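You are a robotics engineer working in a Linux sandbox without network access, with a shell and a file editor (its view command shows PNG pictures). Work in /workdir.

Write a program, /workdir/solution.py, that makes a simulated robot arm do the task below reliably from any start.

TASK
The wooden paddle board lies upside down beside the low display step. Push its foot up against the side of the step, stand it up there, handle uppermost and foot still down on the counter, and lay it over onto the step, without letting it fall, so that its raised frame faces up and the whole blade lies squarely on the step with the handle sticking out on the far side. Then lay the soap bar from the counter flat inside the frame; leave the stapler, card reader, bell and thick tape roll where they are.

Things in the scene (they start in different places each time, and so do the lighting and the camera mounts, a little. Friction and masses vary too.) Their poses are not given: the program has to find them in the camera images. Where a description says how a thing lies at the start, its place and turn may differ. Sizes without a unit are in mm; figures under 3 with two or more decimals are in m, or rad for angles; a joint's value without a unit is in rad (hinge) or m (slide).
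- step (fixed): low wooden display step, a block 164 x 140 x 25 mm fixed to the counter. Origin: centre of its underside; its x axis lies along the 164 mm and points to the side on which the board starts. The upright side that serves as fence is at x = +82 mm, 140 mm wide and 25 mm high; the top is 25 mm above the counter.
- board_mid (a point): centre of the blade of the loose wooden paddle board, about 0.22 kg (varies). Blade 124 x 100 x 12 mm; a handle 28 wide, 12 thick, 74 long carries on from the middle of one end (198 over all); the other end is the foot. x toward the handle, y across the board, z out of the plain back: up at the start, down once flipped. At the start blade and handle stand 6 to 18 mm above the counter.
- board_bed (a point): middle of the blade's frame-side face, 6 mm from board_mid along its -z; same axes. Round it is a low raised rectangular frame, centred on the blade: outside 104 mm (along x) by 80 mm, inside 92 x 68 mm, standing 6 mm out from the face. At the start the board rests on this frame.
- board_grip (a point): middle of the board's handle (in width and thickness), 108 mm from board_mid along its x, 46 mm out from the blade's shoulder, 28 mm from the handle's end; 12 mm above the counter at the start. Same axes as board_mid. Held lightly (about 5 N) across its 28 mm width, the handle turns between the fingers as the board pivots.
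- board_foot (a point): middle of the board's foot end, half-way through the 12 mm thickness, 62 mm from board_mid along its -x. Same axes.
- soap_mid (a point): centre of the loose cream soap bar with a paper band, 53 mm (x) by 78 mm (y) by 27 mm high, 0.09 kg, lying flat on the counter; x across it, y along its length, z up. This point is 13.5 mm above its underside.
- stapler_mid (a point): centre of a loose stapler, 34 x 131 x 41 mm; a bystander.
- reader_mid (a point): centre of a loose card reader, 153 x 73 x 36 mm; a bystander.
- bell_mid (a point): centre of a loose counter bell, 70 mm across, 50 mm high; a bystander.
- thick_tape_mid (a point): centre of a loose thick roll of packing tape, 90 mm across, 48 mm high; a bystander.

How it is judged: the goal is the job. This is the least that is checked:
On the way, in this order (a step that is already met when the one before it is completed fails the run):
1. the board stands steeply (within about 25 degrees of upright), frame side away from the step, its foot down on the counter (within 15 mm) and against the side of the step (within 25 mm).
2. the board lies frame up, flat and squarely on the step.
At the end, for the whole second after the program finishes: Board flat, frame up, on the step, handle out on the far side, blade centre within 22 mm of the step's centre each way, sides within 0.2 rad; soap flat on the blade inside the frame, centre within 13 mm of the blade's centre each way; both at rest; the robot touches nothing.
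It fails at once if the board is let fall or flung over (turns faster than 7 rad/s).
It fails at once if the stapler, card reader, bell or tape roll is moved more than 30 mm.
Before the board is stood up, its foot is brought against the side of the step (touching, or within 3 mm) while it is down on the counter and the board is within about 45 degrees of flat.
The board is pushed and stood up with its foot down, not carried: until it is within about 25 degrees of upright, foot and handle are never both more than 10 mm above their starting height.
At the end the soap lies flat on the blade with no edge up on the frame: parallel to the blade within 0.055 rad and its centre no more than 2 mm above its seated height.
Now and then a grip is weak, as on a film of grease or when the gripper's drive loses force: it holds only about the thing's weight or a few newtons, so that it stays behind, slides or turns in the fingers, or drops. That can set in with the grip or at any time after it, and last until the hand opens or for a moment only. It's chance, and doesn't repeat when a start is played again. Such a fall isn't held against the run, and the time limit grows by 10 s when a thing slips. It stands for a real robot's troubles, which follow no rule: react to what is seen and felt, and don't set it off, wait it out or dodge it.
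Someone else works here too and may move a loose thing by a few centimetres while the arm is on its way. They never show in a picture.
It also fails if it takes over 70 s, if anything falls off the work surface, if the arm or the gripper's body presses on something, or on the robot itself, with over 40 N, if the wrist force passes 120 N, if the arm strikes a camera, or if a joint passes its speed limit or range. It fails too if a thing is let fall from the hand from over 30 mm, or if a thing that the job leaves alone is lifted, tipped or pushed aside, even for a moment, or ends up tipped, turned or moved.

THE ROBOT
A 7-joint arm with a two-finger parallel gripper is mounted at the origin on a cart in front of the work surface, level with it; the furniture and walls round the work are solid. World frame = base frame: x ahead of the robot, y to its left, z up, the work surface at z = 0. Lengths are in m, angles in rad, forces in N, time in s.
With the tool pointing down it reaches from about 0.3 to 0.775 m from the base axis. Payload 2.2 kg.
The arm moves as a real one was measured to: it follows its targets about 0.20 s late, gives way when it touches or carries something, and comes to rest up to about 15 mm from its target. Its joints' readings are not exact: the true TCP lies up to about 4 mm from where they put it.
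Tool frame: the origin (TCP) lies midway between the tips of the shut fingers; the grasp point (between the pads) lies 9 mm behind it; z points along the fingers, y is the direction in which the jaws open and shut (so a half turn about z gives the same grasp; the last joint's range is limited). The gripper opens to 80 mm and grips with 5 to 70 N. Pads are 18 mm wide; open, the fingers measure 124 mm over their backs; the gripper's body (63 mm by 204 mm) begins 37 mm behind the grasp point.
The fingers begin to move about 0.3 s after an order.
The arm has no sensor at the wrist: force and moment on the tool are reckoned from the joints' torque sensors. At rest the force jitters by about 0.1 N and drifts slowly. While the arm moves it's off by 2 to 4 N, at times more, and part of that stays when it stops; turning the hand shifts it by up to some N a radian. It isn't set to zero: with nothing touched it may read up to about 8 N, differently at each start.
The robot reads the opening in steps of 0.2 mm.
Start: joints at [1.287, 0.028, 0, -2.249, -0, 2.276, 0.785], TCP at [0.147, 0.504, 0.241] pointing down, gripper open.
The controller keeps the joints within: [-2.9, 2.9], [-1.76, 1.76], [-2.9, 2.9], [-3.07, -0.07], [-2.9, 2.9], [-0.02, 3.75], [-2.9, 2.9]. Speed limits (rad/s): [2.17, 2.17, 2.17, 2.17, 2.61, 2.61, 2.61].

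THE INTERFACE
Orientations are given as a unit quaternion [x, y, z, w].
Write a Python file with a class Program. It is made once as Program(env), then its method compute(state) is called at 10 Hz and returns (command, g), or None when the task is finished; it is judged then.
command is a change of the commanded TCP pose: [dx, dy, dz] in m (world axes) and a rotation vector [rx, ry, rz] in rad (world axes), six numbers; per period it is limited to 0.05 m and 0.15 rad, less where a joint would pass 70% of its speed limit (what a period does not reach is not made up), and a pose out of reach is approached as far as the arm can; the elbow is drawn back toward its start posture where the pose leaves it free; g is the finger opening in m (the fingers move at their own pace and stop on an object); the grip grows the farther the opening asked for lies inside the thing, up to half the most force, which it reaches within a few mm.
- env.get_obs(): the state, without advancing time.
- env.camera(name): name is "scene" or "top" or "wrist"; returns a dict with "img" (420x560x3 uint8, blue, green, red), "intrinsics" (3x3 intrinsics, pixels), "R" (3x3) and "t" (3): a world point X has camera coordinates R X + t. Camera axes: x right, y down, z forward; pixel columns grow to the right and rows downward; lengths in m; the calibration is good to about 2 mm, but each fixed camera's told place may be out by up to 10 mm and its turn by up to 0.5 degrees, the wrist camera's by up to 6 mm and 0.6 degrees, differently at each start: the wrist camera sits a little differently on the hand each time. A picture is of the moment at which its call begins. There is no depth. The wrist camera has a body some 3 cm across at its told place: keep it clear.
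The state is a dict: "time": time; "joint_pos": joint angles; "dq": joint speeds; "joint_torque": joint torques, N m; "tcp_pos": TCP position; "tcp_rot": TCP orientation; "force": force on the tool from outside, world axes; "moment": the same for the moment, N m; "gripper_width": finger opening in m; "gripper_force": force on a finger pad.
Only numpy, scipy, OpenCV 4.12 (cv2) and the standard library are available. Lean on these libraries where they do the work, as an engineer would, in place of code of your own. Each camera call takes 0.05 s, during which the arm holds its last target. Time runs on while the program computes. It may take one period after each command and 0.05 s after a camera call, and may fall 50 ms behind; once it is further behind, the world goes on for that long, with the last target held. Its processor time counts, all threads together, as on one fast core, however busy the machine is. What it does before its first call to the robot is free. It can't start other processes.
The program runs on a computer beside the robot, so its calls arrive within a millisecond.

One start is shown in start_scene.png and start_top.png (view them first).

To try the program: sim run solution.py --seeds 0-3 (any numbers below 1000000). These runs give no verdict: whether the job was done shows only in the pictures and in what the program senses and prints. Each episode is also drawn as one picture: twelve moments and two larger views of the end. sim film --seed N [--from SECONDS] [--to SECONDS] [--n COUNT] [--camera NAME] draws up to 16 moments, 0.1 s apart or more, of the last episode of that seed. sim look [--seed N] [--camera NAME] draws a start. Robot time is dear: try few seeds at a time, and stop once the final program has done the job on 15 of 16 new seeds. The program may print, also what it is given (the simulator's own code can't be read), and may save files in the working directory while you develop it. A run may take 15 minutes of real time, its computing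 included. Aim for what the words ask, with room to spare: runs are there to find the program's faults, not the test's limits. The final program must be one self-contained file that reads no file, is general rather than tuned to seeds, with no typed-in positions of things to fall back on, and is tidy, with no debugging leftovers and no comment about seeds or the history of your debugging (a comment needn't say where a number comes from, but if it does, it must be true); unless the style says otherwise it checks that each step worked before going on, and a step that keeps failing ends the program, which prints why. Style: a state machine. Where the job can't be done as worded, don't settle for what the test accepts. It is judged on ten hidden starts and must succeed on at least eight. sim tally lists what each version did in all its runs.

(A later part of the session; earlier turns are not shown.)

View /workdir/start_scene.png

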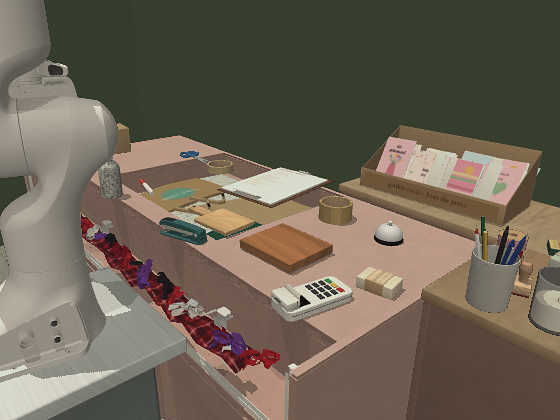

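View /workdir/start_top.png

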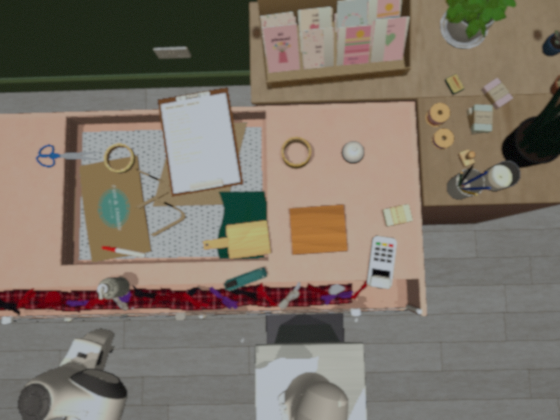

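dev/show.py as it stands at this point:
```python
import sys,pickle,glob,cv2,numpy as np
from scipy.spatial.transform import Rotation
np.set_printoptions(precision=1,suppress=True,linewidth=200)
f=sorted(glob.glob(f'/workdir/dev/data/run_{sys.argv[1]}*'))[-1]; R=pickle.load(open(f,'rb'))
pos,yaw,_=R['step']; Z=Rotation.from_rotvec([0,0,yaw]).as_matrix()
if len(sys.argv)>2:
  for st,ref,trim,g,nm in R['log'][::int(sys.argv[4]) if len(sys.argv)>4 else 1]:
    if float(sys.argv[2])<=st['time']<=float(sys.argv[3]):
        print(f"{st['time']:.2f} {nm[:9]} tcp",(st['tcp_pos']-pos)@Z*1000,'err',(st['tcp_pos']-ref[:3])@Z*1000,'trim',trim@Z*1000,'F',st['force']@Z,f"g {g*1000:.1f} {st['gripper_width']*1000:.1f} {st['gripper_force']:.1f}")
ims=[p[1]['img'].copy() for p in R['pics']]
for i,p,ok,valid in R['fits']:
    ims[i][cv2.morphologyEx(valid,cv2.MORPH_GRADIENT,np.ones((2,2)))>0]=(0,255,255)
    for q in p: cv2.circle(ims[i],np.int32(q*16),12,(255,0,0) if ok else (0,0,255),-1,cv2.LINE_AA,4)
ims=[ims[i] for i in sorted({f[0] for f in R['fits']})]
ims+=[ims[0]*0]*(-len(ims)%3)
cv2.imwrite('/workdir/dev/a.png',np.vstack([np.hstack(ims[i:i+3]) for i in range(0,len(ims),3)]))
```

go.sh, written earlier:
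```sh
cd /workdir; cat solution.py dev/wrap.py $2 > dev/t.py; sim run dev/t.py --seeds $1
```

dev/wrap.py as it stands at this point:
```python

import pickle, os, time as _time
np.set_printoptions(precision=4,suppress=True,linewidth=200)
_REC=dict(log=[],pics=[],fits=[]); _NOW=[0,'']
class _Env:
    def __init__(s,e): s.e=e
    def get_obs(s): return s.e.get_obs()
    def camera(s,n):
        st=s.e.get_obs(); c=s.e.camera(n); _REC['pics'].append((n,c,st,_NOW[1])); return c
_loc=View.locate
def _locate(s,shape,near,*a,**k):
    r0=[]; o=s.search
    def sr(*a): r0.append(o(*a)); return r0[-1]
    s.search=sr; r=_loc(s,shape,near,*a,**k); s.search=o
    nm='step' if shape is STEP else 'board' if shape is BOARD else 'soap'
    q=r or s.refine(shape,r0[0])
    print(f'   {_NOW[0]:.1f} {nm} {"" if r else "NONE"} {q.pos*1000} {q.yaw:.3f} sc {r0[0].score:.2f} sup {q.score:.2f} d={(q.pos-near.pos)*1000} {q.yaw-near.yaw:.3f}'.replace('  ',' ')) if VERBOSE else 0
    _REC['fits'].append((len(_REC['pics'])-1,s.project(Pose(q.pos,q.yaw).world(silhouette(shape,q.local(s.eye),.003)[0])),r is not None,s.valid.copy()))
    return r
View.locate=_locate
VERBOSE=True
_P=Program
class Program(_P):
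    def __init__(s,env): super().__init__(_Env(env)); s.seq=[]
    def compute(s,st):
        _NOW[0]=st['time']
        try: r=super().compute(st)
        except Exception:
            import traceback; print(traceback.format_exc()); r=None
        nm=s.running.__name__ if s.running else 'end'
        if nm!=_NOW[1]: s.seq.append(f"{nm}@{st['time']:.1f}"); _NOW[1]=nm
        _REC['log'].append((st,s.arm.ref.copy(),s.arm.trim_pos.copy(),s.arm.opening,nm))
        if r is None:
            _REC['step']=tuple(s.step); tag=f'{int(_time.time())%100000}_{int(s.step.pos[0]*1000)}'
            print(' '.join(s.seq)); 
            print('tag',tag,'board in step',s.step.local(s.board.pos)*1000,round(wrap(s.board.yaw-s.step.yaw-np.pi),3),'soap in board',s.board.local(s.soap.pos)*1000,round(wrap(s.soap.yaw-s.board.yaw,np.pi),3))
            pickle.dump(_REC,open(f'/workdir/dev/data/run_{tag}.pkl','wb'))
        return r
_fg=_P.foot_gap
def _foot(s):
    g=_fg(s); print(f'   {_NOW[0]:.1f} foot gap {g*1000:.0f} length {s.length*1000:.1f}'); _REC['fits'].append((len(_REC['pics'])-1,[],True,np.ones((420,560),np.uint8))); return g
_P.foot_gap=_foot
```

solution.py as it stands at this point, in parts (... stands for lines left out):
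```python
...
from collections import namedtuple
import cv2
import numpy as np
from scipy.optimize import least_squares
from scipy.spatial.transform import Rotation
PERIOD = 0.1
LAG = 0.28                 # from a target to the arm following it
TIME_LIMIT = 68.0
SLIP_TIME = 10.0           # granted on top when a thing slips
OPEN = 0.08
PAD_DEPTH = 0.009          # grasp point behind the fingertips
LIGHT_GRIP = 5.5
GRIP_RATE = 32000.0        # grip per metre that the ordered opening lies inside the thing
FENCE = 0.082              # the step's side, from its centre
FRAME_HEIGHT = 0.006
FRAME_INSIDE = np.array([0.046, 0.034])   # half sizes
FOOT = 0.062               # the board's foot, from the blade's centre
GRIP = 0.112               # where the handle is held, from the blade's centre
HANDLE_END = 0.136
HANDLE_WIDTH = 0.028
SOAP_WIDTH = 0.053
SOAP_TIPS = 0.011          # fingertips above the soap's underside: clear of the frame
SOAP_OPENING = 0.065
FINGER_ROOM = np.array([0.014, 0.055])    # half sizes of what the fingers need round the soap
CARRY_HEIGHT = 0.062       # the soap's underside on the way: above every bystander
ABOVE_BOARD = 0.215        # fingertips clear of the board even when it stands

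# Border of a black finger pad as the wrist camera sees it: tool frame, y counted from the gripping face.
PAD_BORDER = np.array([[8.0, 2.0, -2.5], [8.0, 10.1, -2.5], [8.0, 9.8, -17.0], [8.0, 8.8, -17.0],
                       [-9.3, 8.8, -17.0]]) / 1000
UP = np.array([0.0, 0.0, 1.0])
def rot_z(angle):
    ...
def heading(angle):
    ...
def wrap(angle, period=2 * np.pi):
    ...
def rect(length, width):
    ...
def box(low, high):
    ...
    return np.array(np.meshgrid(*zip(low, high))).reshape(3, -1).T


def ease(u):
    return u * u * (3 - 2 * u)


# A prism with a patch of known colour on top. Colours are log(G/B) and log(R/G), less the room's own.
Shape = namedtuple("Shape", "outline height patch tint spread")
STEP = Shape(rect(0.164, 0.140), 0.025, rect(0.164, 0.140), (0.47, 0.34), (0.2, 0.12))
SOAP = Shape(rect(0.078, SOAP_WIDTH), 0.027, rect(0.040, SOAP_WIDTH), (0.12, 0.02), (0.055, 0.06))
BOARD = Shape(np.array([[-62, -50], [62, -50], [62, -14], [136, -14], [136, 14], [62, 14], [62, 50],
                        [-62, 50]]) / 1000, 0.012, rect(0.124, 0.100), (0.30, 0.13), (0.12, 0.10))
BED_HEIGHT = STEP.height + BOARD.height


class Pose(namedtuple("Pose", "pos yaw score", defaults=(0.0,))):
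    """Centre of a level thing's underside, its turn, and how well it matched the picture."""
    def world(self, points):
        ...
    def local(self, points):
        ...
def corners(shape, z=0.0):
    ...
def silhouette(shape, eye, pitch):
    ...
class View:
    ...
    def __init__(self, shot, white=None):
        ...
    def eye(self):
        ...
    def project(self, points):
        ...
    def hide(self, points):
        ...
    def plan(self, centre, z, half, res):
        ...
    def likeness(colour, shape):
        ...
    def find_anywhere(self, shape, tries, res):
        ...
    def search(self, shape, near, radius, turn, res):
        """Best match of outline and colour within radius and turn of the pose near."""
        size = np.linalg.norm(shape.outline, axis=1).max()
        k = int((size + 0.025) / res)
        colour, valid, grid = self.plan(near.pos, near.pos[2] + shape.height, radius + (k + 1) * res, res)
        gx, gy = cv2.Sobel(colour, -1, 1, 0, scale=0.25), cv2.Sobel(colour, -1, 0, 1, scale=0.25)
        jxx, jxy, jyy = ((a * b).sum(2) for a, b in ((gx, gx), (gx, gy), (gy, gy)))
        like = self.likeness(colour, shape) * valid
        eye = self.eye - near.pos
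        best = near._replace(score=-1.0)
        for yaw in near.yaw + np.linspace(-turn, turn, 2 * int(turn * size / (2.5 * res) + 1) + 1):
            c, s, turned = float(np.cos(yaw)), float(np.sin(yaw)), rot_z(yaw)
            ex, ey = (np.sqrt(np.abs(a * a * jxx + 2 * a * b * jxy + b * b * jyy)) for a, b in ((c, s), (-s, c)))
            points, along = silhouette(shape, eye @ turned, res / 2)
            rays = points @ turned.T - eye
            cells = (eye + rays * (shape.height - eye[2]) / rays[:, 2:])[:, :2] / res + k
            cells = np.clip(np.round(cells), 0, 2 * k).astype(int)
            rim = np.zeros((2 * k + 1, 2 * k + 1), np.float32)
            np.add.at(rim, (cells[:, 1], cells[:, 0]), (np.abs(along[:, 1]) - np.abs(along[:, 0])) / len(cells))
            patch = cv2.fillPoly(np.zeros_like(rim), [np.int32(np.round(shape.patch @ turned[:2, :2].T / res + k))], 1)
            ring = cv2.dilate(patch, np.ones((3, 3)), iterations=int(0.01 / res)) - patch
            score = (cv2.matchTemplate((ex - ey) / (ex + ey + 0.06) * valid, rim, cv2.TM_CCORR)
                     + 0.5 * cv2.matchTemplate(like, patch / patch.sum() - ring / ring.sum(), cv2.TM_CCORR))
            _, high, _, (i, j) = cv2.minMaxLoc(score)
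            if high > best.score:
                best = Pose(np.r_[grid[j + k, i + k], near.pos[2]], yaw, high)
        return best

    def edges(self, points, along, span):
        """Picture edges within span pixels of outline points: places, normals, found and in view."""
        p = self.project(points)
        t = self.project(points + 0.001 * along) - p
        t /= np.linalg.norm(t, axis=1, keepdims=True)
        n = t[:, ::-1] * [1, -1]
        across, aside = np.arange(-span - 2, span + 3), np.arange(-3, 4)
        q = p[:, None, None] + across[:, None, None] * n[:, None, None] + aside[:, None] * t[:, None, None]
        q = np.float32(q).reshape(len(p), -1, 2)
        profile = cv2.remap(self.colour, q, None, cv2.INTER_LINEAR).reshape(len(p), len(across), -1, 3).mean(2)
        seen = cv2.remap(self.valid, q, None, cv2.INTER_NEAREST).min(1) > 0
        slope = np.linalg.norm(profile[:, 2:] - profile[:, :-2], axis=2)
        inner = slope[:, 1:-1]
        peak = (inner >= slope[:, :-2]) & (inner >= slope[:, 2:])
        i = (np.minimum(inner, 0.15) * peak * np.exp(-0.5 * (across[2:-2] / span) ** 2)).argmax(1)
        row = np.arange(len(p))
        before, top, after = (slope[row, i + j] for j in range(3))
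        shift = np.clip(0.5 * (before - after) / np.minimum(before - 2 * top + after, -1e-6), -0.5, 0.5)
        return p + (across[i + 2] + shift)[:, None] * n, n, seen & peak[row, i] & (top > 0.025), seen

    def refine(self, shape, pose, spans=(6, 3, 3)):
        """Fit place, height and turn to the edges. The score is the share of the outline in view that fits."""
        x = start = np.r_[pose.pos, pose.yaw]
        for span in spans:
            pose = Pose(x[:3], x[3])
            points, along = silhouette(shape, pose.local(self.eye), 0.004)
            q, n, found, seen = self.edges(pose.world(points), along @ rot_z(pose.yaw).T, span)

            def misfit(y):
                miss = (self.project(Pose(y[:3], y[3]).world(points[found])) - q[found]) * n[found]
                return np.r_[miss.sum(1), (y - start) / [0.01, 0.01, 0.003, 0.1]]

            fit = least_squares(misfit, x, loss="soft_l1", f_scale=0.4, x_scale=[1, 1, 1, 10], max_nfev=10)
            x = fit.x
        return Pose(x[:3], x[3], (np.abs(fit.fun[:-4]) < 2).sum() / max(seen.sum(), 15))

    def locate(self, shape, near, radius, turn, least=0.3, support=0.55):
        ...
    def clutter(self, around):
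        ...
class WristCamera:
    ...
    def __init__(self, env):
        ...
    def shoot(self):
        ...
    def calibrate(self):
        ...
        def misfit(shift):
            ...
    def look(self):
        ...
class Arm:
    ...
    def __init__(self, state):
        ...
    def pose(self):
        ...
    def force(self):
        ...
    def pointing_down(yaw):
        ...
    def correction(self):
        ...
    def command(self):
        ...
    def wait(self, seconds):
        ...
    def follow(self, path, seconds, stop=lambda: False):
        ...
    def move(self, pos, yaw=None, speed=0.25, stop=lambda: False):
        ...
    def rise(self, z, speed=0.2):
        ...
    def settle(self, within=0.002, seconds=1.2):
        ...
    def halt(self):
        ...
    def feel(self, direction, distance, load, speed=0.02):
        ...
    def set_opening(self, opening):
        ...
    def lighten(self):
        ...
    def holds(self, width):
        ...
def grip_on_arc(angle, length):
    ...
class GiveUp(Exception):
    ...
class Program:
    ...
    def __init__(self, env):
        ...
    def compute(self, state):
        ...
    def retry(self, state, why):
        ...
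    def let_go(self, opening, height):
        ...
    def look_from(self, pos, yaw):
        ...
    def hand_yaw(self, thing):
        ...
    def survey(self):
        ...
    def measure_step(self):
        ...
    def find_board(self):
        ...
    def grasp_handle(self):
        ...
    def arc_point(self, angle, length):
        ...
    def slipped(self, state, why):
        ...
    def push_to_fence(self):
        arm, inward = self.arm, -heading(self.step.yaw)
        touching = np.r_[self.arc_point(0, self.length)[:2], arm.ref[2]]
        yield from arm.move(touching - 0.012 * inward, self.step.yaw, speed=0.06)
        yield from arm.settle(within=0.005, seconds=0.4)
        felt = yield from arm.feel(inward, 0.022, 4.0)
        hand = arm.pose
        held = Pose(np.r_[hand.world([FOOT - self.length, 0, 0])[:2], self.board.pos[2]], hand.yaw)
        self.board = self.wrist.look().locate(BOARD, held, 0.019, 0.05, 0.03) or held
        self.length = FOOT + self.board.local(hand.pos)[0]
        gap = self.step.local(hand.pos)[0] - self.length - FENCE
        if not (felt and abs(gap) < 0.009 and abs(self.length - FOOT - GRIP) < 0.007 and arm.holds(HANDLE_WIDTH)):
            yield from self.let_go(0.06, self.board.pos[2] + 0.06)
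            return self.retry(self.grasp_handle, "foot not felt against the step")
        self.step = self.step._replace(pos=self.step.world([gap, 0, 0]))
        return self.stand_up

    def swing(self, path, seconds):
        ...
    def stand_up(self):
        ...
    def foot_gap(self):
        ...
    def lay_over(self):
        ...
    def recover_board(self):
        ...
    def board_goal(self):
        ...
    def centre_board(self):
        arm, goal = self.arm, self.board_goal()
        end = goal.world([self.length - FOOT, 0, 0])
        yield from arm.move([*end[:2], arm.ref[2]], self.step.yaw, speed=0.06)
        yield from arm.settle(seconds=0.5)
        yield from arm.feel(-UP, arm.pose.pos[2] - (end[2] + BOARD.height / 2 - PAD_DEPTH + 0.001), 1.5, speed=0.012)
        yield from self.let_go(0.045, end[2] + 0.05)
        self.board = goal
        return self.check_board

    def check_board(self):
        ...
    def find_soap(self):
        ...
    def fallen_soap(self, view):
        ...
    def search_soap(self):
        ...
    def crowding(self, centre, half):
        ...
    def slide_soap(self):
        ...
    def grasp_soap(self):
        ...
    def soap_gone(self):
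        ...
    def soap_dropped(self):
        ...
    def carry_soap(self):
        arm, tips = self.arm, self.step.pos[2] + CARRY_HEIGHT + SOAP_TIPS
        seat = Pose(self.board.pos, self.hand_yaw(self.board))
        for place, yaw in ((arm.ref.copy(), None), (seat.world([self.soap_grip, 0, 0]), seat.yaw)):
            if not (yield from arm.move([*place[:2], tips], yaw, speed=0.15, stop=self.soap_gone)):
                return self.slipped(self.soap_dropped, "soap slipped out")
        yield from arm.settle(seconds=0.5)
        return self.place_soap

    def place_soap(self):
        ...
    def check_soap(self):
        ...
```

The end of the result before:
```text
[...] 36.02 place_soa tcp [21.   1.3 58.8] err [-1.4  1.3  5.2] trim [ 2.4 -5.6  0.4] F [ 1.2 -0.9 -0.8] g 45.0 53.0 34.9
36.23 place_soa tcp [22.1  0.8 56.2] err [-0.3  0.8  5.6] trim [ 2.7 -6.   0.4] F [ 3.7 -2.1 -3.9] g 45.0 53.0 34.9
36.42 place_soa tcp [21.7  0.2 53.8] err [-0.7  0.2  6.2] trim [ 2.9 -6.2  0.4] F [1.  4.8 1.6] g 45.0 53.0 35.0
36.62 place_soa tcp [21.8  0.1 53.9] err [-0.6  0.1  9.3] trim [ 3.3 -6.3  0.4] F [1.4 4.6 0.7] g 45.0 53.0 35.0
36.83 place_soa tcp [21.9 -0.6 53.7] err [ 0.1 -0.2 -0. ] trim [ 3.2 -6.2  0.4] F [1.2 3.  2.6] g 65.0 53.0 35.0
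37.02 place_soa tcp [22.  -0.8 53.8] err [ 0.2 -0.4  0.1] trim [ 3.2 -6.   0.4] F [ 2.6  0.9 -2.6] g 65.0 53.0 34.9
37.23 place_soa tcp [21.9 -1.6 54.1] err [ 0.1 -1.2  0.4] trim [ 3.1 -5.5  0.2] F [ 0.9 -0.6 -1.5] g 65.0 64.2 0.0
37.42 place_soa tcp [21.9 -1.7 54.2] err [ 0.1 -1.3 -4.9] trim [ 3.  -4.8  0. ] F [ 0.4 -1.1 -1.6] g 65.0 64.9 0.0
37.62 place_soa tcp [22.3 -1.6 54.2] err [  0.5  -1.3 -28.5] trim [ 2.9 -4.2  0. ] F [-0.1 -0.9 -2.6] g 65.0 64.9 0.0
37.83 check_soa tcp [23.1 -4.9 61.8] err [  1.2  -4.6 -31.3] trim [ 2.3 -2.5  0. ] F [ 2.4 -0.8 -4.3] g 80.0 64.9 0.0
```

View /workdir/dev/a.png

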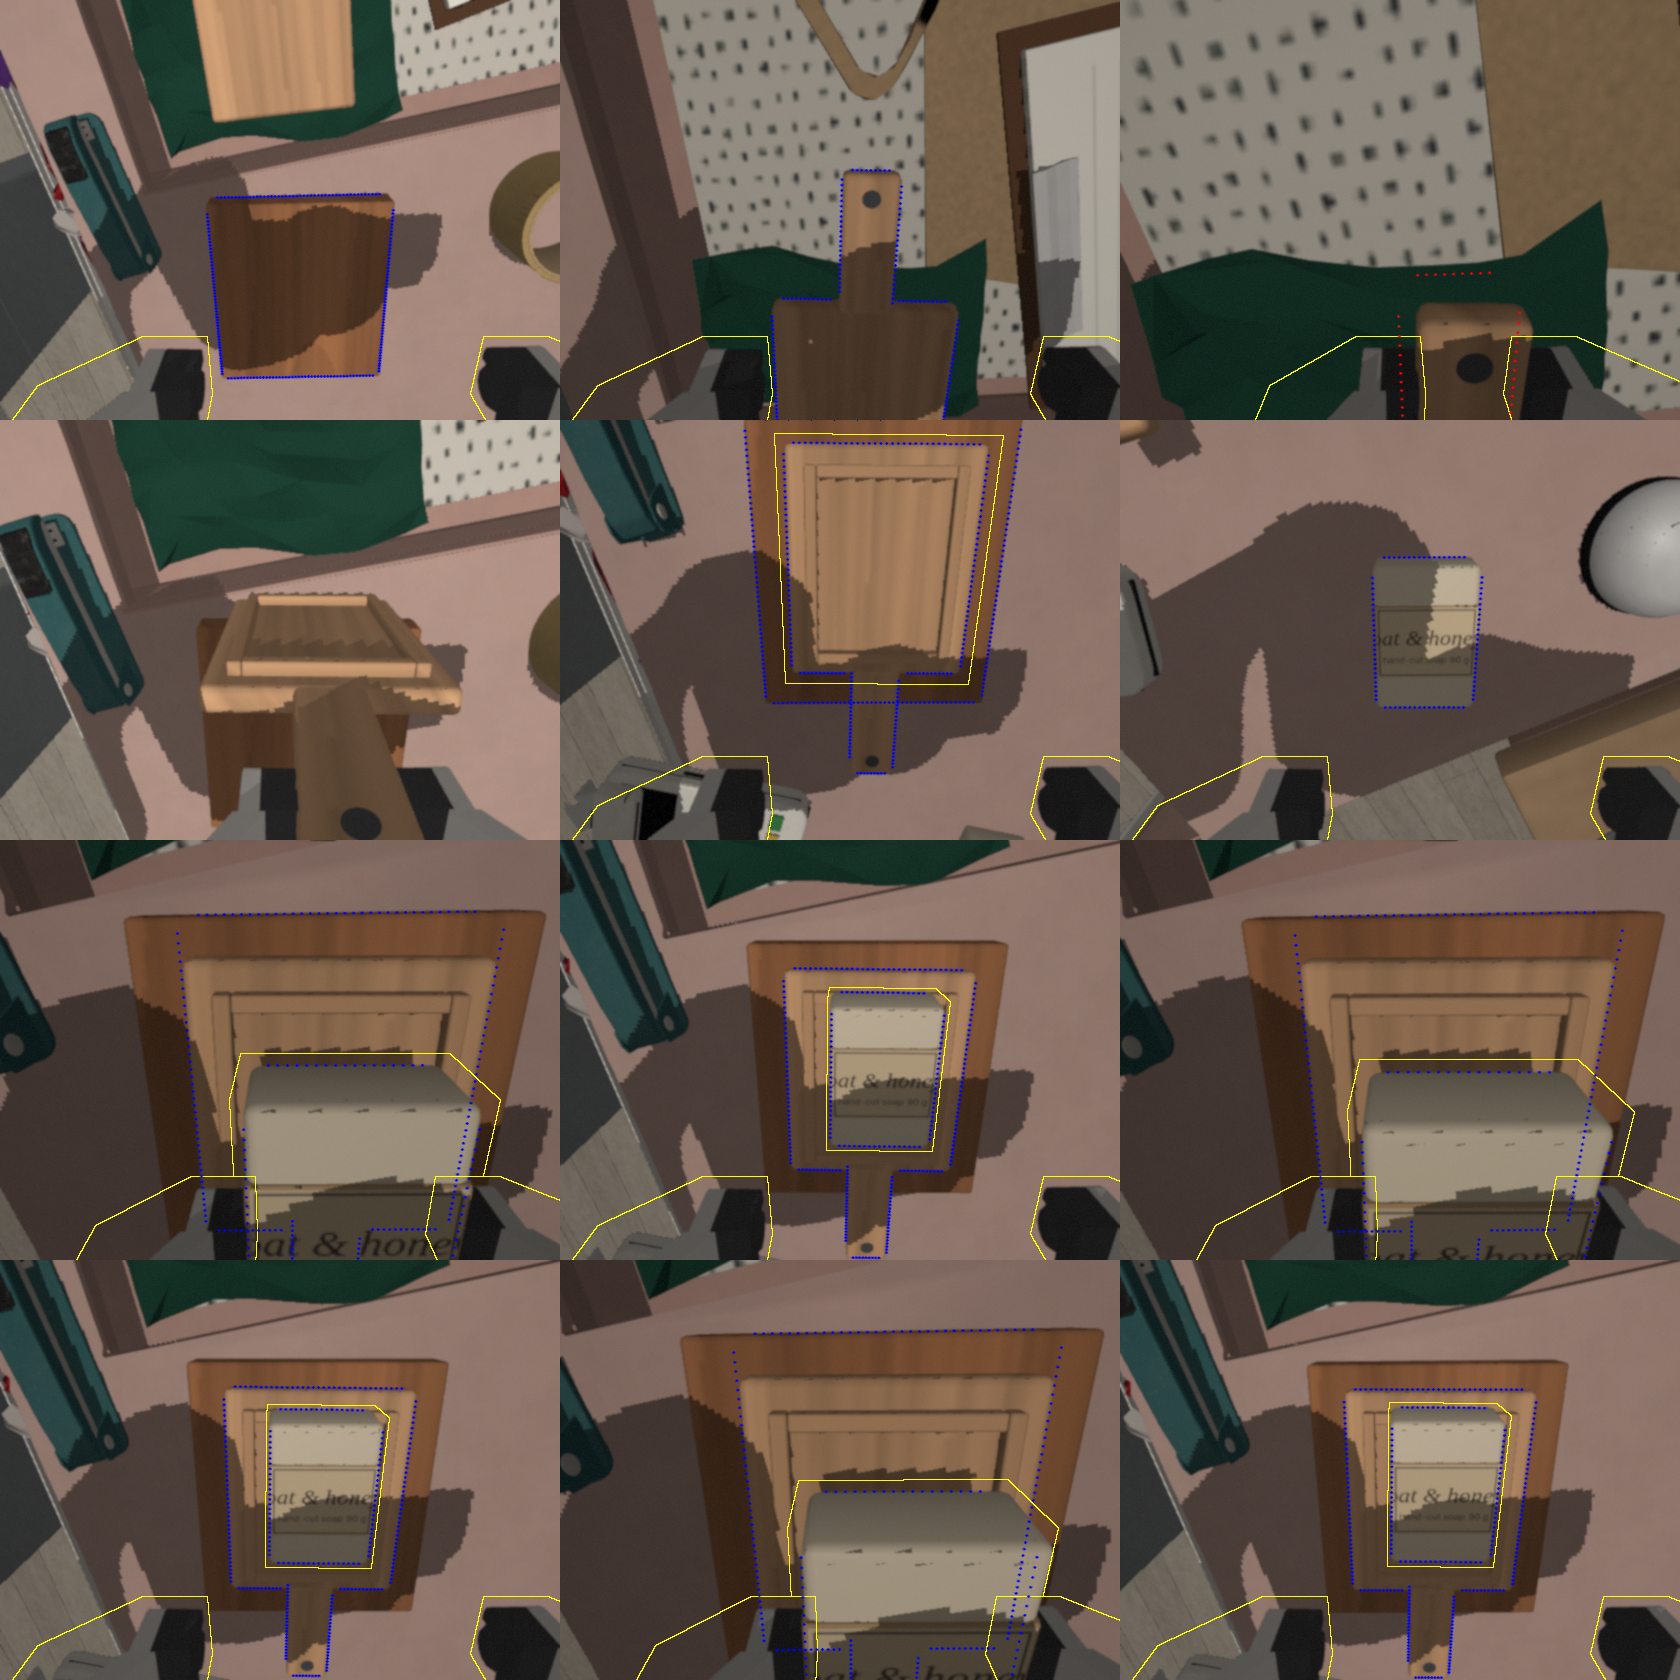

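```bash
cd /workdir && cat > dev/ed.py <<'E'
s=open('/workdir/solution.py').read()
def rep(a,b):
    global s
    assert s.count(a)==1,(a,s.count(a)); s=s.replace(a,b)
def between(a,b,new):
    global s
    i=s.index(a); j=s.index(b,i) if b else len(s); s=s[:i]+new+s[j:]
def save(): open('/workdir/solution.py','w').write(s)
E
python3 - <<'E'
exec(open('/workdir/dev/ed.py').read())
rep('''Colours are log(G/B) and log(R/G), less the room's own.
''','''Colours are log(G/B) and log(R/G), less the room's own.
# stray is the weight of an edge that does not border that colour.
''')
rep("patch tint spread\"","patch tint spread stray\"")
rep("(0.2, 0.12))","(0.2, 0.12), 0.5)"); rep("(0.055, 0.06))","(0.055, 0.06), 1.0)"); rep("(0.12, 0.10))","(0.12, 0.10), 0.2)")
rep('''        eye = self.eye - near.pos
''','''        weight = valid * np.clip(2 * cv2.dilate(like, np.ones((5, 5))), shape.stray, 1)
        eye = self.eye - near.pos
''')
rep("(ex + ey + 0.06) * valid","(ex + ey + 0.06) * weight")
rep("def edges(self, points","def edges(self, shape, points"); rep("self.edges(pose.world","self.edges(shape, pose.world")
rep('''        i = (np.minimum(inner, 0.15) * peak * np.exp''','''        like = self.likeness(profile, shape)
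        weight = np.clip(2 * np.maximum(like[:, :-4], like[:, 4:]), shape.stray, 1)
        i = (np.minimum(inner, 0.15) * peak * weight * np.exp''')
between("        hand = arm.pose\n        held = Pose(np.r_[hand.world([FOOT","            yield from self.let_go(0.06, self.board",'''        gap = (touching - arm.pose.pos) @ inward
        if not (felt and -0.005 < gap < 0.010 and arm.holds(HANDLE_WIDTH)):
            pushed = arm.pose.world([FOOT - self.length, 0, 0])
            self.board = Pose(np.r_[(self.board.pos + pushed)[:2] / 2, self.board.pos[2]], self.step.yaw)
''')
rep('''        arm, goal = self.arm, self.board_goal()
        end = goal.world([self.length - FOOT, 0, 0])
        yield from arm.move([*end[:2], arm.ref[2]], self.step.yaw, speed=0.06)
        yield from arm.settle(seconds=0.5)
''','''        """Draw the board to its place by the handle, see where it has got to, and set the handle down."""
        arm, goal = self.arm, self.board_goal()
        end = goal.world([self.length - FOOT, 0, 0])
        yield from arm.move([*end[:2], arm.ref[2]], self.step.yaw, speed=0.05)
        yield from arm.settle(seconds=0.3)
        raised = goal._replace(pos=np.r_[goal.pos[:2], arm.pose.pos[2] + PAD_DEPTH - BOARD.height / 2 - 0.002])
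        board = self.wrist.look().locate(BOARD, raised, 0.019, 0.04, 0.08)
        if board and abs(goal.local(board.pos)[0]) > 0.003:
            yield from arm.move(arm.pose.world([goal.local(board.pos)[0], 0, 0]), speed=0.03)
            yield from arm.settle(seconds=0.3)
''')
between("        seat = Pose(self.board.pos, self.hand","        yield from arm.settle(seconds=0.5)\n        return self.place_soap",'''        seat = Pose(self.board.pos, self.hand_yaw(self.board))
        legs = ((np.r_[arm.ref[:2], tips], None, 0.045),
                (np.r_[seat.world([self.soap_grip, 0, 0])[:2], tips], seat.yaw, 0.15))
        for place, yaw, speed in legs:
            if not (yield from arm.move(place, yaw, speed, self.soap_gone)):
                return self.slipped(self.soap_dropped, "soap slipped out")
''')
rep("CARRY_HEIGHT = 0.062","CARRY_HEIGHT = 0.068")
save()
w=open('/workdir/dev/wrap.py').read()
w=w.replace("q=r or s.refine(shape,r0[0])","q=r or s.refine(shape,r0[0]); q=q._replace(score=_SUP[0])").replace("_loc=View.locate","""_loc=View.locate; _SUP=[0]; _rf=View.refine
def _refine(s,*a):
    r=_rf(s,*a); _SUP[0]=r.score; return r
View.refine=_refine""")
w=w.replace("length {s.length*1000:.1f}'","length {s.length*1000:.1f} fence {s.step.local(s.step0.pos)[0]*-1000:.1f}'").replace("        nm=s.running","        if not hasattr(s,'step0') and s.running and s.running.__name__=='grasp_handle': s.step0=s.step\n        nm=s.running")
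open('/workdir/dev/wrap.py','w').write(w)
E
bash dev/go.sh 0-2
```

```text
seed 0: ran (42.88 s, 1.07 s of it while the program computed)
  peaks (forces smoothed over 0.04 s; joint_speed as a share of its limit): {'wrist_N': 10.16, 'joint_speed': 0.33}
  printed:
      3.3 step [503.1484  6.6396 -0.7299] 1.371 sc 0.95 sup 1.00 d=[-0.8516 -5.3604 -0.7299] 0.025
      5.2 board [526.6422 217.4756  8.0269] 1.466 sc 0.51 sup 1.00 d=[-2.7852 9.5997 2.7568] -0.023
       16.5 foot gap -3 length 172.1 fence 4.5
      21.8 board [507.1656 17.7468 33.2339] 4.518 sc 0.15 sup 0.91 d=[3.1271 6.7025 2.5875] 0.005
      26.5 board [503.8311  8.674  25.9696] 4.516 sc 0.72 sup 1.00 d=[-0.2075 -2.3702 1.6995] 0.003
      26.5 step [503.8773  9.1867 -0.3006] 1.373 sc 0.51 sup 0.95 d=[-0.1612 -1.8575 0.4293] 0.002
      28.3 soap [ 547.6816 -257.3532  -0.7104] 1.102 sc 0.79 sup 1.00 d=[0.5332 4.0072 0.0195] 0.002
      35.7 soap [502.3253 10.4239 67.2973] 1.374 sc 0.27 sup 1.00 d=[-0.1782 0.5293 -0.5123] 0.002
      35.7 board [503.6585  9.958  25.5541] 4.515 sc 0.21 sup 1.00 d=[-0.1726 1.2839 -0.4155] -0.001
      41.3 soap [504.5258  8.4726 35.0496] 1.371 sc 0.89 sup 1.00 d=[ 0.8673 -1.4854 -2.9201] -0.003
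      41.3 board [503.7121  8.7555 26.1618] 4.516 sc 0.57 sup 1.00 d=[ 0.0536 -1.2025 0.1922] 0.001
    Done: the soap lies 7 mm clear of the frame.
    measure_step@0.0 grasp_handle@3.3 push_to_fence@8.5 stand_up@11.5 lay_over@16.5 centre_board@20.5 check_board@25.1 find_soap@26.5 grasp_soap@28.3 carry_soap@31.9 place_soap@35.7 check_soap@40.0 end@41.3
    tag 19754_503 board in step [-0.4552  0.0773 26.4624] 0.001 soap in board [0.1188 0.8532 8.8877] -0.003
seed 1: ran (43.38 s, 1.07 s of it while the program computed)
  peaks (forces smoothed over 0.04 s; joint_speed as a share of its limit): {'wrist_N': 8.83, 'joint_speed': 0.54}
  printed:
      3.6 step [542.0861 25.1769  0.138 ] 1.675 sc 0.95 sup 1.00 d=[ 14.0861 -18.8231  0.138 ] -0.008
      5.5 board [501.806 226.6578  8.8139] 1.692 sc 0.63 sup 0.98 d=[-3.0068 8.6756 2.6759] 0.009
       16.2 foot gap -3 length 171.7 fence 6.0
      21.3 board [541.6405 39.902  33.8411] 4.816 sc 0.19 sup 0.77 d=[0.1794 8.7758 1.8388] -0.001
      25.5 board [543.6695 29.3452 25.8812] 4.821 sc 0.87 sup 1.00 d=[ 2.2083 -1.781  0.7432] 0.004
      25.5 step [541.6129 27.7921 -0.4252] 1.677 sc 0.50 sup 0.94 d=[ 0.1517 -3.3341 -0.5631] 0.002
      27.6 soap [ 529.5108 -317.7715  -0.3967] -0.780 sc 0.65 sup 1.00 d=[-4.5753 1.0517 -0.5347] 0.006
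      36.6 soap [542.0989 30.9724 67.4098] 1.677 sc 0.23 sup 1.00 d=[ 0.035  1.5289 -2.1695] 0.003
      36.6 board [543.0689 30.7238 25.1905] 4.822 sc 0.24 sup 1.00 d=[-0.6005 1.3785 -0.6907] 0.000
      41.9 soap [544.6355 29.0035 34.9575] 1.681 sc 0.75 sup 1.00 d=[ 1.5665 -1.7203 -2.9237] 0.001
      41.9 board [543.6127 29.4709 26.0853] 4.821 sc 0.67 sup 1.00 d=[ 0.5438 -1.2528 0.2042] -0.001
    Done: the soap lies 6 mm clear of the frame.
    measure_step@0.0 grasp_handle@3.6 push_to_fence@8.6 stand_up@11.2 lay_over@16.2 centre_board@20.3 check_board@24.1 find_soap@25.5 grasp_soap@27.6 carry_soap@31.8 place_soap@36.6 check_soap@40.6 end@41.9
    tag 19755_541 board in step [ 1.4565 -2.1671 26.5105] 0.002 soap in board [0.5757 0.966  8.8722] 0.002
seed 2: ran (42.64 s, 1.24 s of it while the program computed)
  peaks (forces smoothed over 0.04 s; joint_speed as a share of its limit): {'wrist_N': 8.58, 'joint_speed': 0.35}; upsets: ['soap was moved 19 mm at 19.1 s']
  printed:
      3.6 step [502.0408 11.5966 -0.7571] 1.394 sc 1.02 sup 1.00 d=[-1.9592 -4.4034 -0.7571] -0.064
      5.5 board [523.4737 213.8738  7.7515] 1.217 sc 0.49 sup 1.00 d=[-3.8404 5.4719 2.5086] -0.027
       16.3 foot gap -3 length 172.0 fence 5.3
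      21.7 board [506.5889 23.1348 32.2516] 4.526 sc 0.20 sup 0.98 d=[3.6239 6.3627 2.1198] -0.010
      26.2 board [504.3825 14.671  25.6311] 4.530 sc 0.86 sup 1.00 d=[ 1.4176 -2.1011 1.3882] -0.005
      26.2 step [502.7923 14.5311  0.0608] 1.396 sc 0.62 sup 0.95 d=[-0.1727 -2.241  0.8179] 0.002
      28.0 soap [ 520.4667 -225.7107  -1.7109] 1.487 sc 0.77 sup 1.00 d=[14.4258 -9.3073 -0.9538] 0.074
      35.6 soap [503.2332 15.6451 68.3826] 1.380 sc 0.21 sup 1.00 d=[-0.1733 1.135  0.3624] -0.006
      35.6 board [502.9911 15.8724 25.3689] 4.530 sc 0.25 sup 1.00 d=[-1.3914 1.2014 -0.2622] 0.000
      41.2 soap [505.9288 14.0617 34.4979] 1.396 sc 0.86 sup 1.00 d=[ 2.9377 -1.8106 -3.1332] 0.007
      41.2 board [504.0248 14.6321 25.7448] 4.530 sc 0.65 sup 1.00 d=[ 1.0337 -1.2403 0.1136] -0.000
    Done: the soap lies 5 mm clear of the frame.
    measure_step@0.0 grasp_handle@3.6 push_to_fence@8.7 stand_up@11.3 lay_over@16.3 centre_board@20.4 check_board@24.8 find_soap@26.2 grasp_soap@28.0 carry_soap@31.9 place_soap@35.6 check_soap@39.9 end@41.2
    tag 19756_502 board in step [ 0.3133 -1.1962 25.6839] -0.008 soap in board [0.2152 1.976  8.7532] 0.007
seed 0 drawn, picture: /workdir/pics/film_11_0.png
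seed 1 drawn, picture: /workdir/pics/film_11_1.png
seed 2 drawn, picture: /workdir/pics/film_11_2.png
3 run
```

View /workdir/pics/film_11_1.png

```bash
cd /workdir; sim film --seed 1 --from 10.5 --to 24 --n 16 --camera scene; python3 dev/show.py 19755 19 42 3
```

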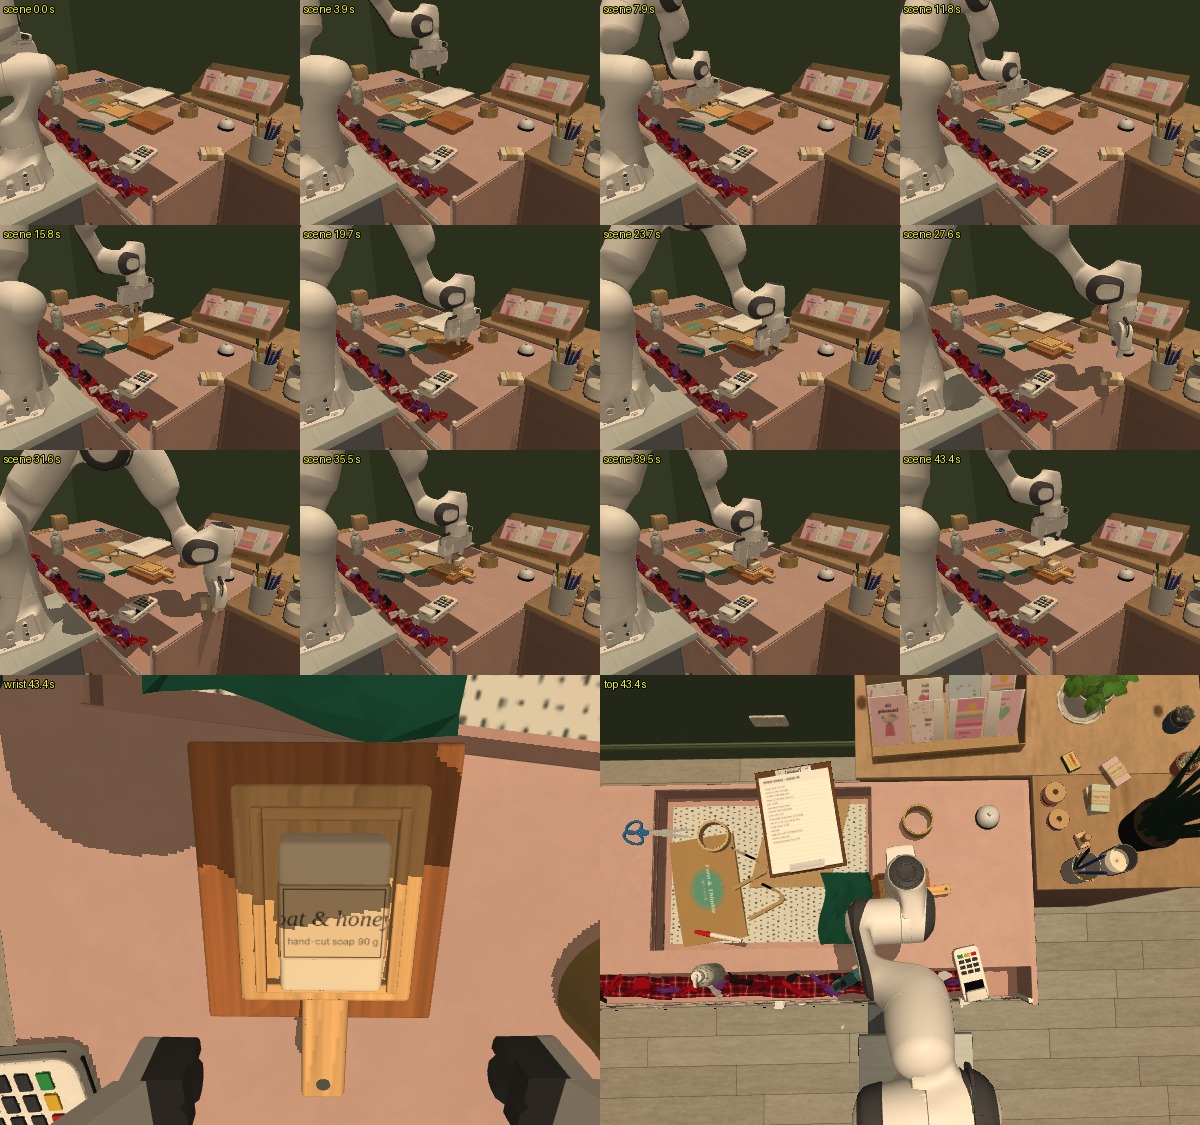

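```text
picture: /workdir/pics/part_1_1.png
19.06 lay_over tcp [-49.7   2.6  94.8] err [10.5  2.7 20.3] trim [-3.7 -9.6  1.4] F [-0.4 -0.1 -2.1] g 27.9 28.1 6.3
19.36 lay_over tcp [-60.7   1.   74.9] err [ 6.4  1.1 18.5] trim [ -3.1 -10.7   1.1] F [ 0.3 -2.  -1.9] g 27.9 28.1 7.2
19.66 lay_over tcp [-67.1   0.4  57.1] err [ 3.7  0.5 14.8] trim [ -2.9 -11.2   1. ] F [ 0.9  0.5 -0.7] g 27.9 28.1 7.9
19.96 lay_over tcp [-70.4  -0.1  43.3] err [2.  0.  9.4] trim [ -2.9 -11.3   1. ] F [ 0.6  0.3 -0.9] g 27.9 28.1 8.6
20.26 centre_bo tcp [-72.1  -0.5  35. ] err [ 2.4 -0.5  2.8] trim [ -3.  -11.1   1. ] F [-0.7  0.5 -2.5] g 27.9 28.1 9.1
20.56 centre_bo tcp [-74.5  -1.1  33.1] err [18.6 -1.1  0.9] trim [ -2.9 -10.5   0.5] F [ 0.  -1.  -0.8] g 27.9 28.1 7.8
20.86 centre_bo tcp [-92.2  -1.6  33. ] err [14.1 -1.6  0.8] trim [-2.9 -9.3 -0.3] F [ 0.9 -1.  -3.6] g 27.9 28.1 3.4
21.16 centre_bo tcp [-107.3   -0.9   31.5] err [-1.  -0.9 -0.7] trim [-2.9 -8.6 -0.1] F [-0.8 -2.  -2.8] g 27.9 28.1 2.4
21.51 centre_bo tcp [-107.3   -1.8   31.7] err [ 7.2 -0.8  0.2] trim [-2.7 -7.4  0.3] F [-0.3 -0.6 -1.5] g 27.9 27.9 3.1
21.81 centre_bo tcp [-112.    -2.2   31.5] err [ 4.1 -1.   0.1] trim [-2.9 -6.2  0.5] F [ 0.5 -1.6 -1.3] g 27.9 27.9 3.3
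22.11 centre_bo tcp [-115.1   -2.    30.9] err [ 1.  -0.8  1.9] trim [-3.5 -5.6  0.8] F [-0.6 -0.4 -2.5] g 27.9 27.9 3.9
22.41 centre_bo tcp [-115.2   -2.    29.5] err [ 0.9 -0.9  4.1] trim [-4.2 -4.9  0.8] F [-0.4 -0.8 -1.4] g 27.8 27.9 4.3
22.71 centre_bo tcp [-115.6   -1.7   25.8] err [ 0.5 -0.6  4. ] trim [-4.6 -4.4  0.8] F [ 0.7 -2.1 -2.1] g 27.8 27.9 4.7
23.01 centre_bo tcp [-115.7   -1.5   22.7] err [-0.   0.1 -1. ] trim [-4.7 -4.3  1.1] F [ 0.8 -0.6 -0.6] g 45.0 27.9 5.3
23.31 centre_bo tcp [-116.3   -2.7   23.1] err [-0.6 -1.1 -0.6] trim [-4.5 -3.9  1.8] F [-1.3 -1.5  0.1] g 45.0 34.2 0.0
23.61 centre_bo tcp [-116.9   -3.2   23.4] err [-1.2 -1.6 -5.6] trim [-3.7 -2.7  2. ] F [-0.3 -1.6 -0.6] g 45.0 45.0 0.0
23.91 centre_bo tcp [-117.1   -4.3   26.1] err [ -1.4  -2.6 -44.1] trim [-2.8 -1.3  2. ] F [ 0.2 -1.2 -2.8] g 45.0 45.0 0.0
24.21 check_boa tcp [-117.6  -10.1   61. ] err [-19.5  -8.8 -30.4] trim [-1.8  3.4  2. ] F [-1.  -1.7 -1.9] g 80.0 45.0 0.0
24.51 check_boa tcp [-101.9   -4.7   86.3] err [-57.6  -4.2 -53.4] trim [-2.2  7.1  2.2] F [-1.8 -1.1 -2.1] g 80.0 51.1 0.0
24.81 check_boa tcp [-44.9  -5.6 133.4] err [-18.3  -5.5 -22.2] trim [-2.9  8.1  2.9] F [-0.9 -2.3 -0.3] g 80.0 78.5 0.0
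25.11 check_boa tcp [-27.5   0.8 157.1] err [-0.8  0.9  1.6] trim [-3.   9.4  3. ] F [ 0.2 -2.5 -0.1] g 80.0 80.0 0.0
25.41 check_boa tcp [-27.9   4.3 154.8] err [-1.2  4.5 -0.8] trim [-2.2  6.4  3.3] F [-1.1 -1.1 -1.1] g 80.0 80.0 0.0
25.76 find_soap tcp [-28.4   4.4 154.8] err [41.1 -1.5  3.3] trim [-2.2  3.2  3.7] F [ 0.  -2.5 -1. ] g 80.0 80.0 0.0
26.06 find_soap tcp [-68.6  10.3 154.6] err [98.4 -9.3 12.3] trim [-2.4  1.5  3.5] F [ 0.4 -2.3 -1.2] g 80.0 80.0 0.0
26.36 find_soap tcp [-172.4   28.1  147.7] err [99.8 -6.2 15.4] trim [-2.5 -0.1  2.1] F [ 1.  -1.6 -1.2] g 80.0 80.0 0.0
26.66 find_soap tcp [-276.2   42.2  135.8] err [62.3 -1.4  9.8] trim [-2.6 -2.   1. ] F [ 0.2 -2.5 -1. ] g 80.0 80.0 0.0
26.96 find_soap tcp [-341.1   49.3  125.8] err [2.7 5.  0.3] trim [-2.9 -4.3  0.6] F [ 1.4 -1.  -0.9] g 80.0 80.0 0.0
27.26 find_soap tcp [-344.8   43.1  124.5] err [-1.  -1.3 -1. ] trim [-2.9 -5.1  1.5] F [ 1.1 -1.8 -1.1] g 80.0 80.0 0.0
27.56 grasp_soa tcp [-344.3   43.1  125.5] err [-0.6 -1.6  5.6] trim [-2.9 -3.5  1.5] F [ 1.5 -1.7 -1.3] g 65.0 80.0 0.0
28.01 grasp_soa tcp [-343.8   45.5  119.9] err [-1.1 -2.1 51.1] trim [-1.8 -4.   1.5] F [-0.3 -2.6  2. ] g 65.0 80.0 0.0
28.31 grasp_soa tcp [-341.1   47.2   74.6] err [ 1.2 -1.6 25.6] trim [-2.8 -4.1  1.4] F [ 1.1 -2.1 -0.3] g 65.0 65.1 0.0
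28.61 grasp_soa tcp [-342.    50.3   46.3] err [ 0.3  1.5 -2.7] trim [-3.5 -5.1  1.4] F [ 1.3 -2.7 -1.7] g 65.0 64.9 0.0
28.91 grasp_soa tcp [-343.    47.    47.7] err [-0.6 -1.8 -1.4] trim [-3.1 -4.4  2.6] F [ 2.3 -2.6 -2.1] g 65.0 64.9 0.0
29.21 grasp_soa tcp [-343.4   46.5   47.9] err [-1.  -2.3 -1.1] trim [-2.4 -2.7  3.5] F [ 2.9 -3.3 -1.5] g 65.0 64.9 0.0
29.51 grasp_soa tcp [-343.5   46.6   47.9] err [-1.2 -2.2  2.8] trim [-1.5 -1.   4.3] F [ 2.7 -2.6 -1.1] g 65.0 64.9 0.0
29.81 grasp_soa tcp [-342.9   47.5   47. ] err [-0.5 -1.3 17. ] trim [-0.8  0.4  4.3] F [ 0.8 -1.3 -1.3] g 65.0 64.9 0.0
30.11 grasp_soa tcp [-340.8   50.5   36.7] err [ 1.6  1.7 21.7] trim [-1.5 -0.3  4.3] F [ 1.7 -0.8  0.5] g 65.0 64.9 0.0
30.41 grasp_soa tcp [-339.2   52.9   20.7] err [3.2 4.1 9.6] trim [-3.5 -2.7  4.3] F [ 2.  -3.3 -1.1] g 65.0 64.9 0.0
30.71 grasp_soa tcp [-341.2   50.2   16.9] err [1.1 1.4 5.9] trim [-5.1 -4.8  2.9] F [ 2.4 -1.9 -0.5] g 65.0 64.9 0.0
31.01 grasp_soa tcp [-341.9   49.2   14.3] err [0.4 0.4 3.3] trim [-5.3 -4.9 -0.9] F [ 1.2 -1.9 -0.8] g 65.0 64.9 0.0
31.31 grasp_soa tcp [-341.7   49.5   10.2] err [ 0.6  0.7 -0.9] trim [-5.8 -5.6 -0.7] F [ 0.1 -0.9 -0.8] g 45.0 64.9 0.0
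31.61 grasp_soa tcp [-343.    47.8   11.6] err [-0.7 -1.   0.6] trim [-5.5 -5.2 -0.9] F [ 0.9 -0.3 -0.2] g 45.0 58.8 0.0
31.91 carry_soa tcp [-343.    47.8   11.6] err [-0.7 -1.  -2.4] trim [-5.  -4.4 -1.3] F [ 2.2 -0.7 -0.4] g 45.0 53.0 35.0
32.21 carry_soa tcp [-343.    47.8   11.6] err [ -0.7  -1.  -15.2] trim [-4.5 -3.7 -1.3] F [ 2.2 -0.2 -0.5] g 45.0 53.0 35.0
32.51 carry_soa tcp [-344.4   45.9   16. ] err [ -2.1  -2.9 -29. ] trim [-3.5 -2.3 -1.3] F [ 1.5 -0.3 -1.9] g 45.0 53.0 35.0
32.81 carry_soa tcp [-345.    44.8   31.2] err [ -2.7  -4.  -32. ] trim [-1.5  0.7 -1.3] F [ 3.3 -2.2 -4.3] g 45.0 53.0 35.0
33.11 carry_soa tcp [-345.4   44.1   52.2] err [ -3.1  -4.8 -23.8] trim [ 0.8  4.1 -1.3] F [ 0.5 -2.1 -3. ] g 45.0 53.0 35.0
33.41 carry_soa tcp [-342.6   47.6   65.7] err [ -2.   -1.  -13.3] trim [ 1.8  6.  -1.3] F [ 1.2 -1.6 -3.5] g 45.0 53.0 35.0
33.71 carry_soa tcp [-341.    49.3   69.1] err [-24.1   4.2  -9.9] trim [0.2 6.1 3. ] F [ 0.9 -2.8 -2.9] g 45.0 53.0 35.0
34.01 carry_soa tcp [-320.    43.3   74.6] err [-48.3   5.   -4.4] trim [0.3 6.6 7.8] F [-0.  -1.8 -2. ] g 45.0 53.0 35.0
34.31 carry_soa tcp [-268.7   36.2   78.9] err [-55.6   6.6  -0.1] trim [0.5 7.8 8.4] F [-0.3 -0.4 -1.7] g 45.0 53.0 35.0
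34.61 carry_soa tcp [-207.8   29.1   77.6] err [-58.8   8.9  -1.4] trim [0.5 7.8 8.6] F [ 0.1 -1.6 -1.6] g 45.0 53.0 35.0
34.91 carry_soa tcp [-142.1   19.3   78.7] err [-54.3   8.3  -0.3] trim [0.5 7.8 8.8] F [ 0.2 -1.9 -0.8] g 45.0 53.0 35.0
35.21 carry_soa tcp [-80.4  11.9  79.6] err [-43.1   8.4   0.6] trim [0.4 7.4 8.7] F [-0.1 -2.2 -1.4] g 45.0 53.0 35.0
35.51 carry_soa tcp [-30.9   5.4  79.7] err [-25.5   6.6   0.7] trim [0.3 6.4 8.4] F [-1.  -1.7 -1.3] g 45.0 53.0 35.0
35.81 carry_soa tcp [-1.2  1.6 80.2] err [-2.5  3.8  1.2] trim [-0.1  3.9  7.7] F [-0.3 -1.7 -0.8] g 45.0 53.0 35.0
36.11 carry_soa tcp [ 3.2 -0.2 80.8] err [1.9 2.  1.8] trim [-0.8  2.   6.5] F [-1.6 -0.2 -2.7] g 45.0 53.0 35.0
36.41 carry_soa tcp [ 1.6 -0.6 81. ] err [0.3 1.6 2. ] trim [-1.2  0.7  5. ] F [-0.8 -0.6 -1.4] g 45.0 53.0 35.0
36.82 place_soa tcp [ 1.6 -0.6 81. ] err [ 0.3  1.1 12.8] trim [-1.4 -0.5  4. ] F [-1.3 -1.  -1.7] g 45.0 53.0 35.0
37.12 place_soa tcp [ 1.5 -0.2 74.4] err [0.3 1.4 9.9] trim [-1.6 -1.8  3.9] F [-1.2 -2.8 -2.5] g 45.0 53.0 35.0
37.42 place_soa tcp [ 1.5  1.4 67.1] err [0.3 3.  2.6] trim [-1.8 -3.8  2.5] F [-0.4 -1.7 -2.3] g 45.0 53.0 35.0
37.72 place_soa tcp [ 1.5  0.6 66.1] err [0.2 2.1 1.7] trim [-2.  -5.7  0.8] F [-0.9 -1.4 -1.8] g 45.0 53.0 35.0
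38.02 place_soa tcp [ 1.4 -0.9 64.8] err [0.1 0.7 3.3] trim [-2.2 -6.5  0.3] F [-0.3 -1.3 -1.5] g 45.0 53.0 35.0
38.32 place_soa tcp [ 0.8 -1.  62.3] err [-0.4  0.5  5.3] trim [-2.  -6.9  0.3] F [-2.4 -2.1 -1.7] g 45.0 53.0 35.0
38.62 place_soa tcp [ 0.9 -1.1 57.8] err [-0.3  0.5  5.3] trim [-1.7 -7.3  0.3] F [-0.6 -1.8 -0.8] g 45.0 53.0 35.0
38.92 place_soa tcp [ 1.1 -1.5 53.3] err [-0.2  0.1  5.3] trim [-1.6 -7.4  0.3] F [-1.6 -1.7 -1. ] g 45.0 53.0 35.0
39.22 place_soa tcp [ 0.8 -1.5 48.8] err [-0.4  0.1  5.4] trim [-1.3 -7.5  0.3] F [-2.3  0.4  2. ] g 45.0 53.0 35.0
39.52 place_soa tcp [ 0.7 -1.8 48.7] err [0. 0. 0.] trim [-1.  -7.4  0.3] F [-1.2  1.3  3.2] g 65.0 53.0 35.0
39.82 place_soa tcp [ 0.6 -2.4 49.1] err [-0.1 -0.7  0.4] trim [-1.  -7.1  0.2] F [-0.3 -0.5 -2.4] g 65.0 53.0 35.0
40.12 place_soa tcp [ 0.3 -2.9 49.4] err [-0.4 -1.2  0.7] trim [-0.7 -6.3 -0.3] F [-1.  -0.4 -0.7] g 65.0 64.9 0.0
40.42 place_soa tcp [ 0.5 -3.1 49.5] err [ -0.2  -1.4 -32.6] trim [-0.5 -5.4 -0.5] F [-0.2  0.3 -1.1] g 65.0 64.9 0.0
40.72 check_soa tcp [ 0.2 -8.6 68.8] err [ -1.   -6.8 -37.1] trim [-0.3 -1.6 -0.5] F [-0.  -1.6 -1.6] g 80.0 64.9 0.0
41.02 check_soa tcp [ 0.6 -8.8 98.8] err [ -2.   -7.  -52.5] trim [-0.   4.  -0.5] F [-1.4 -0.7 -0.1] g 80.0 71.2 0.0
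41.32 check_soa tcp [  1.9  -6.3 142.7] err [ -0.9  -4.5 -13.6] trim [ 0.2  7.  -0.5] F [-0.  -0.4 -0.5] g 80.0 80.0 0.0
41.62 check_soa tcp [  2.4  -0.4 151.9] err [-0.3  1.3 -4.4] trim [0.5 7.6 0.6] F [-0.8 -0.7 -1. ] g 80.0 80.0 0.0
41.92 end tcp [  2.6   0.5 151.6] err [-0.2  2.3 -4.7] trim [0.6 6.4 3.3] F [-0.7 -0.8 -0.2] g 80.0 80.0 0.0
```

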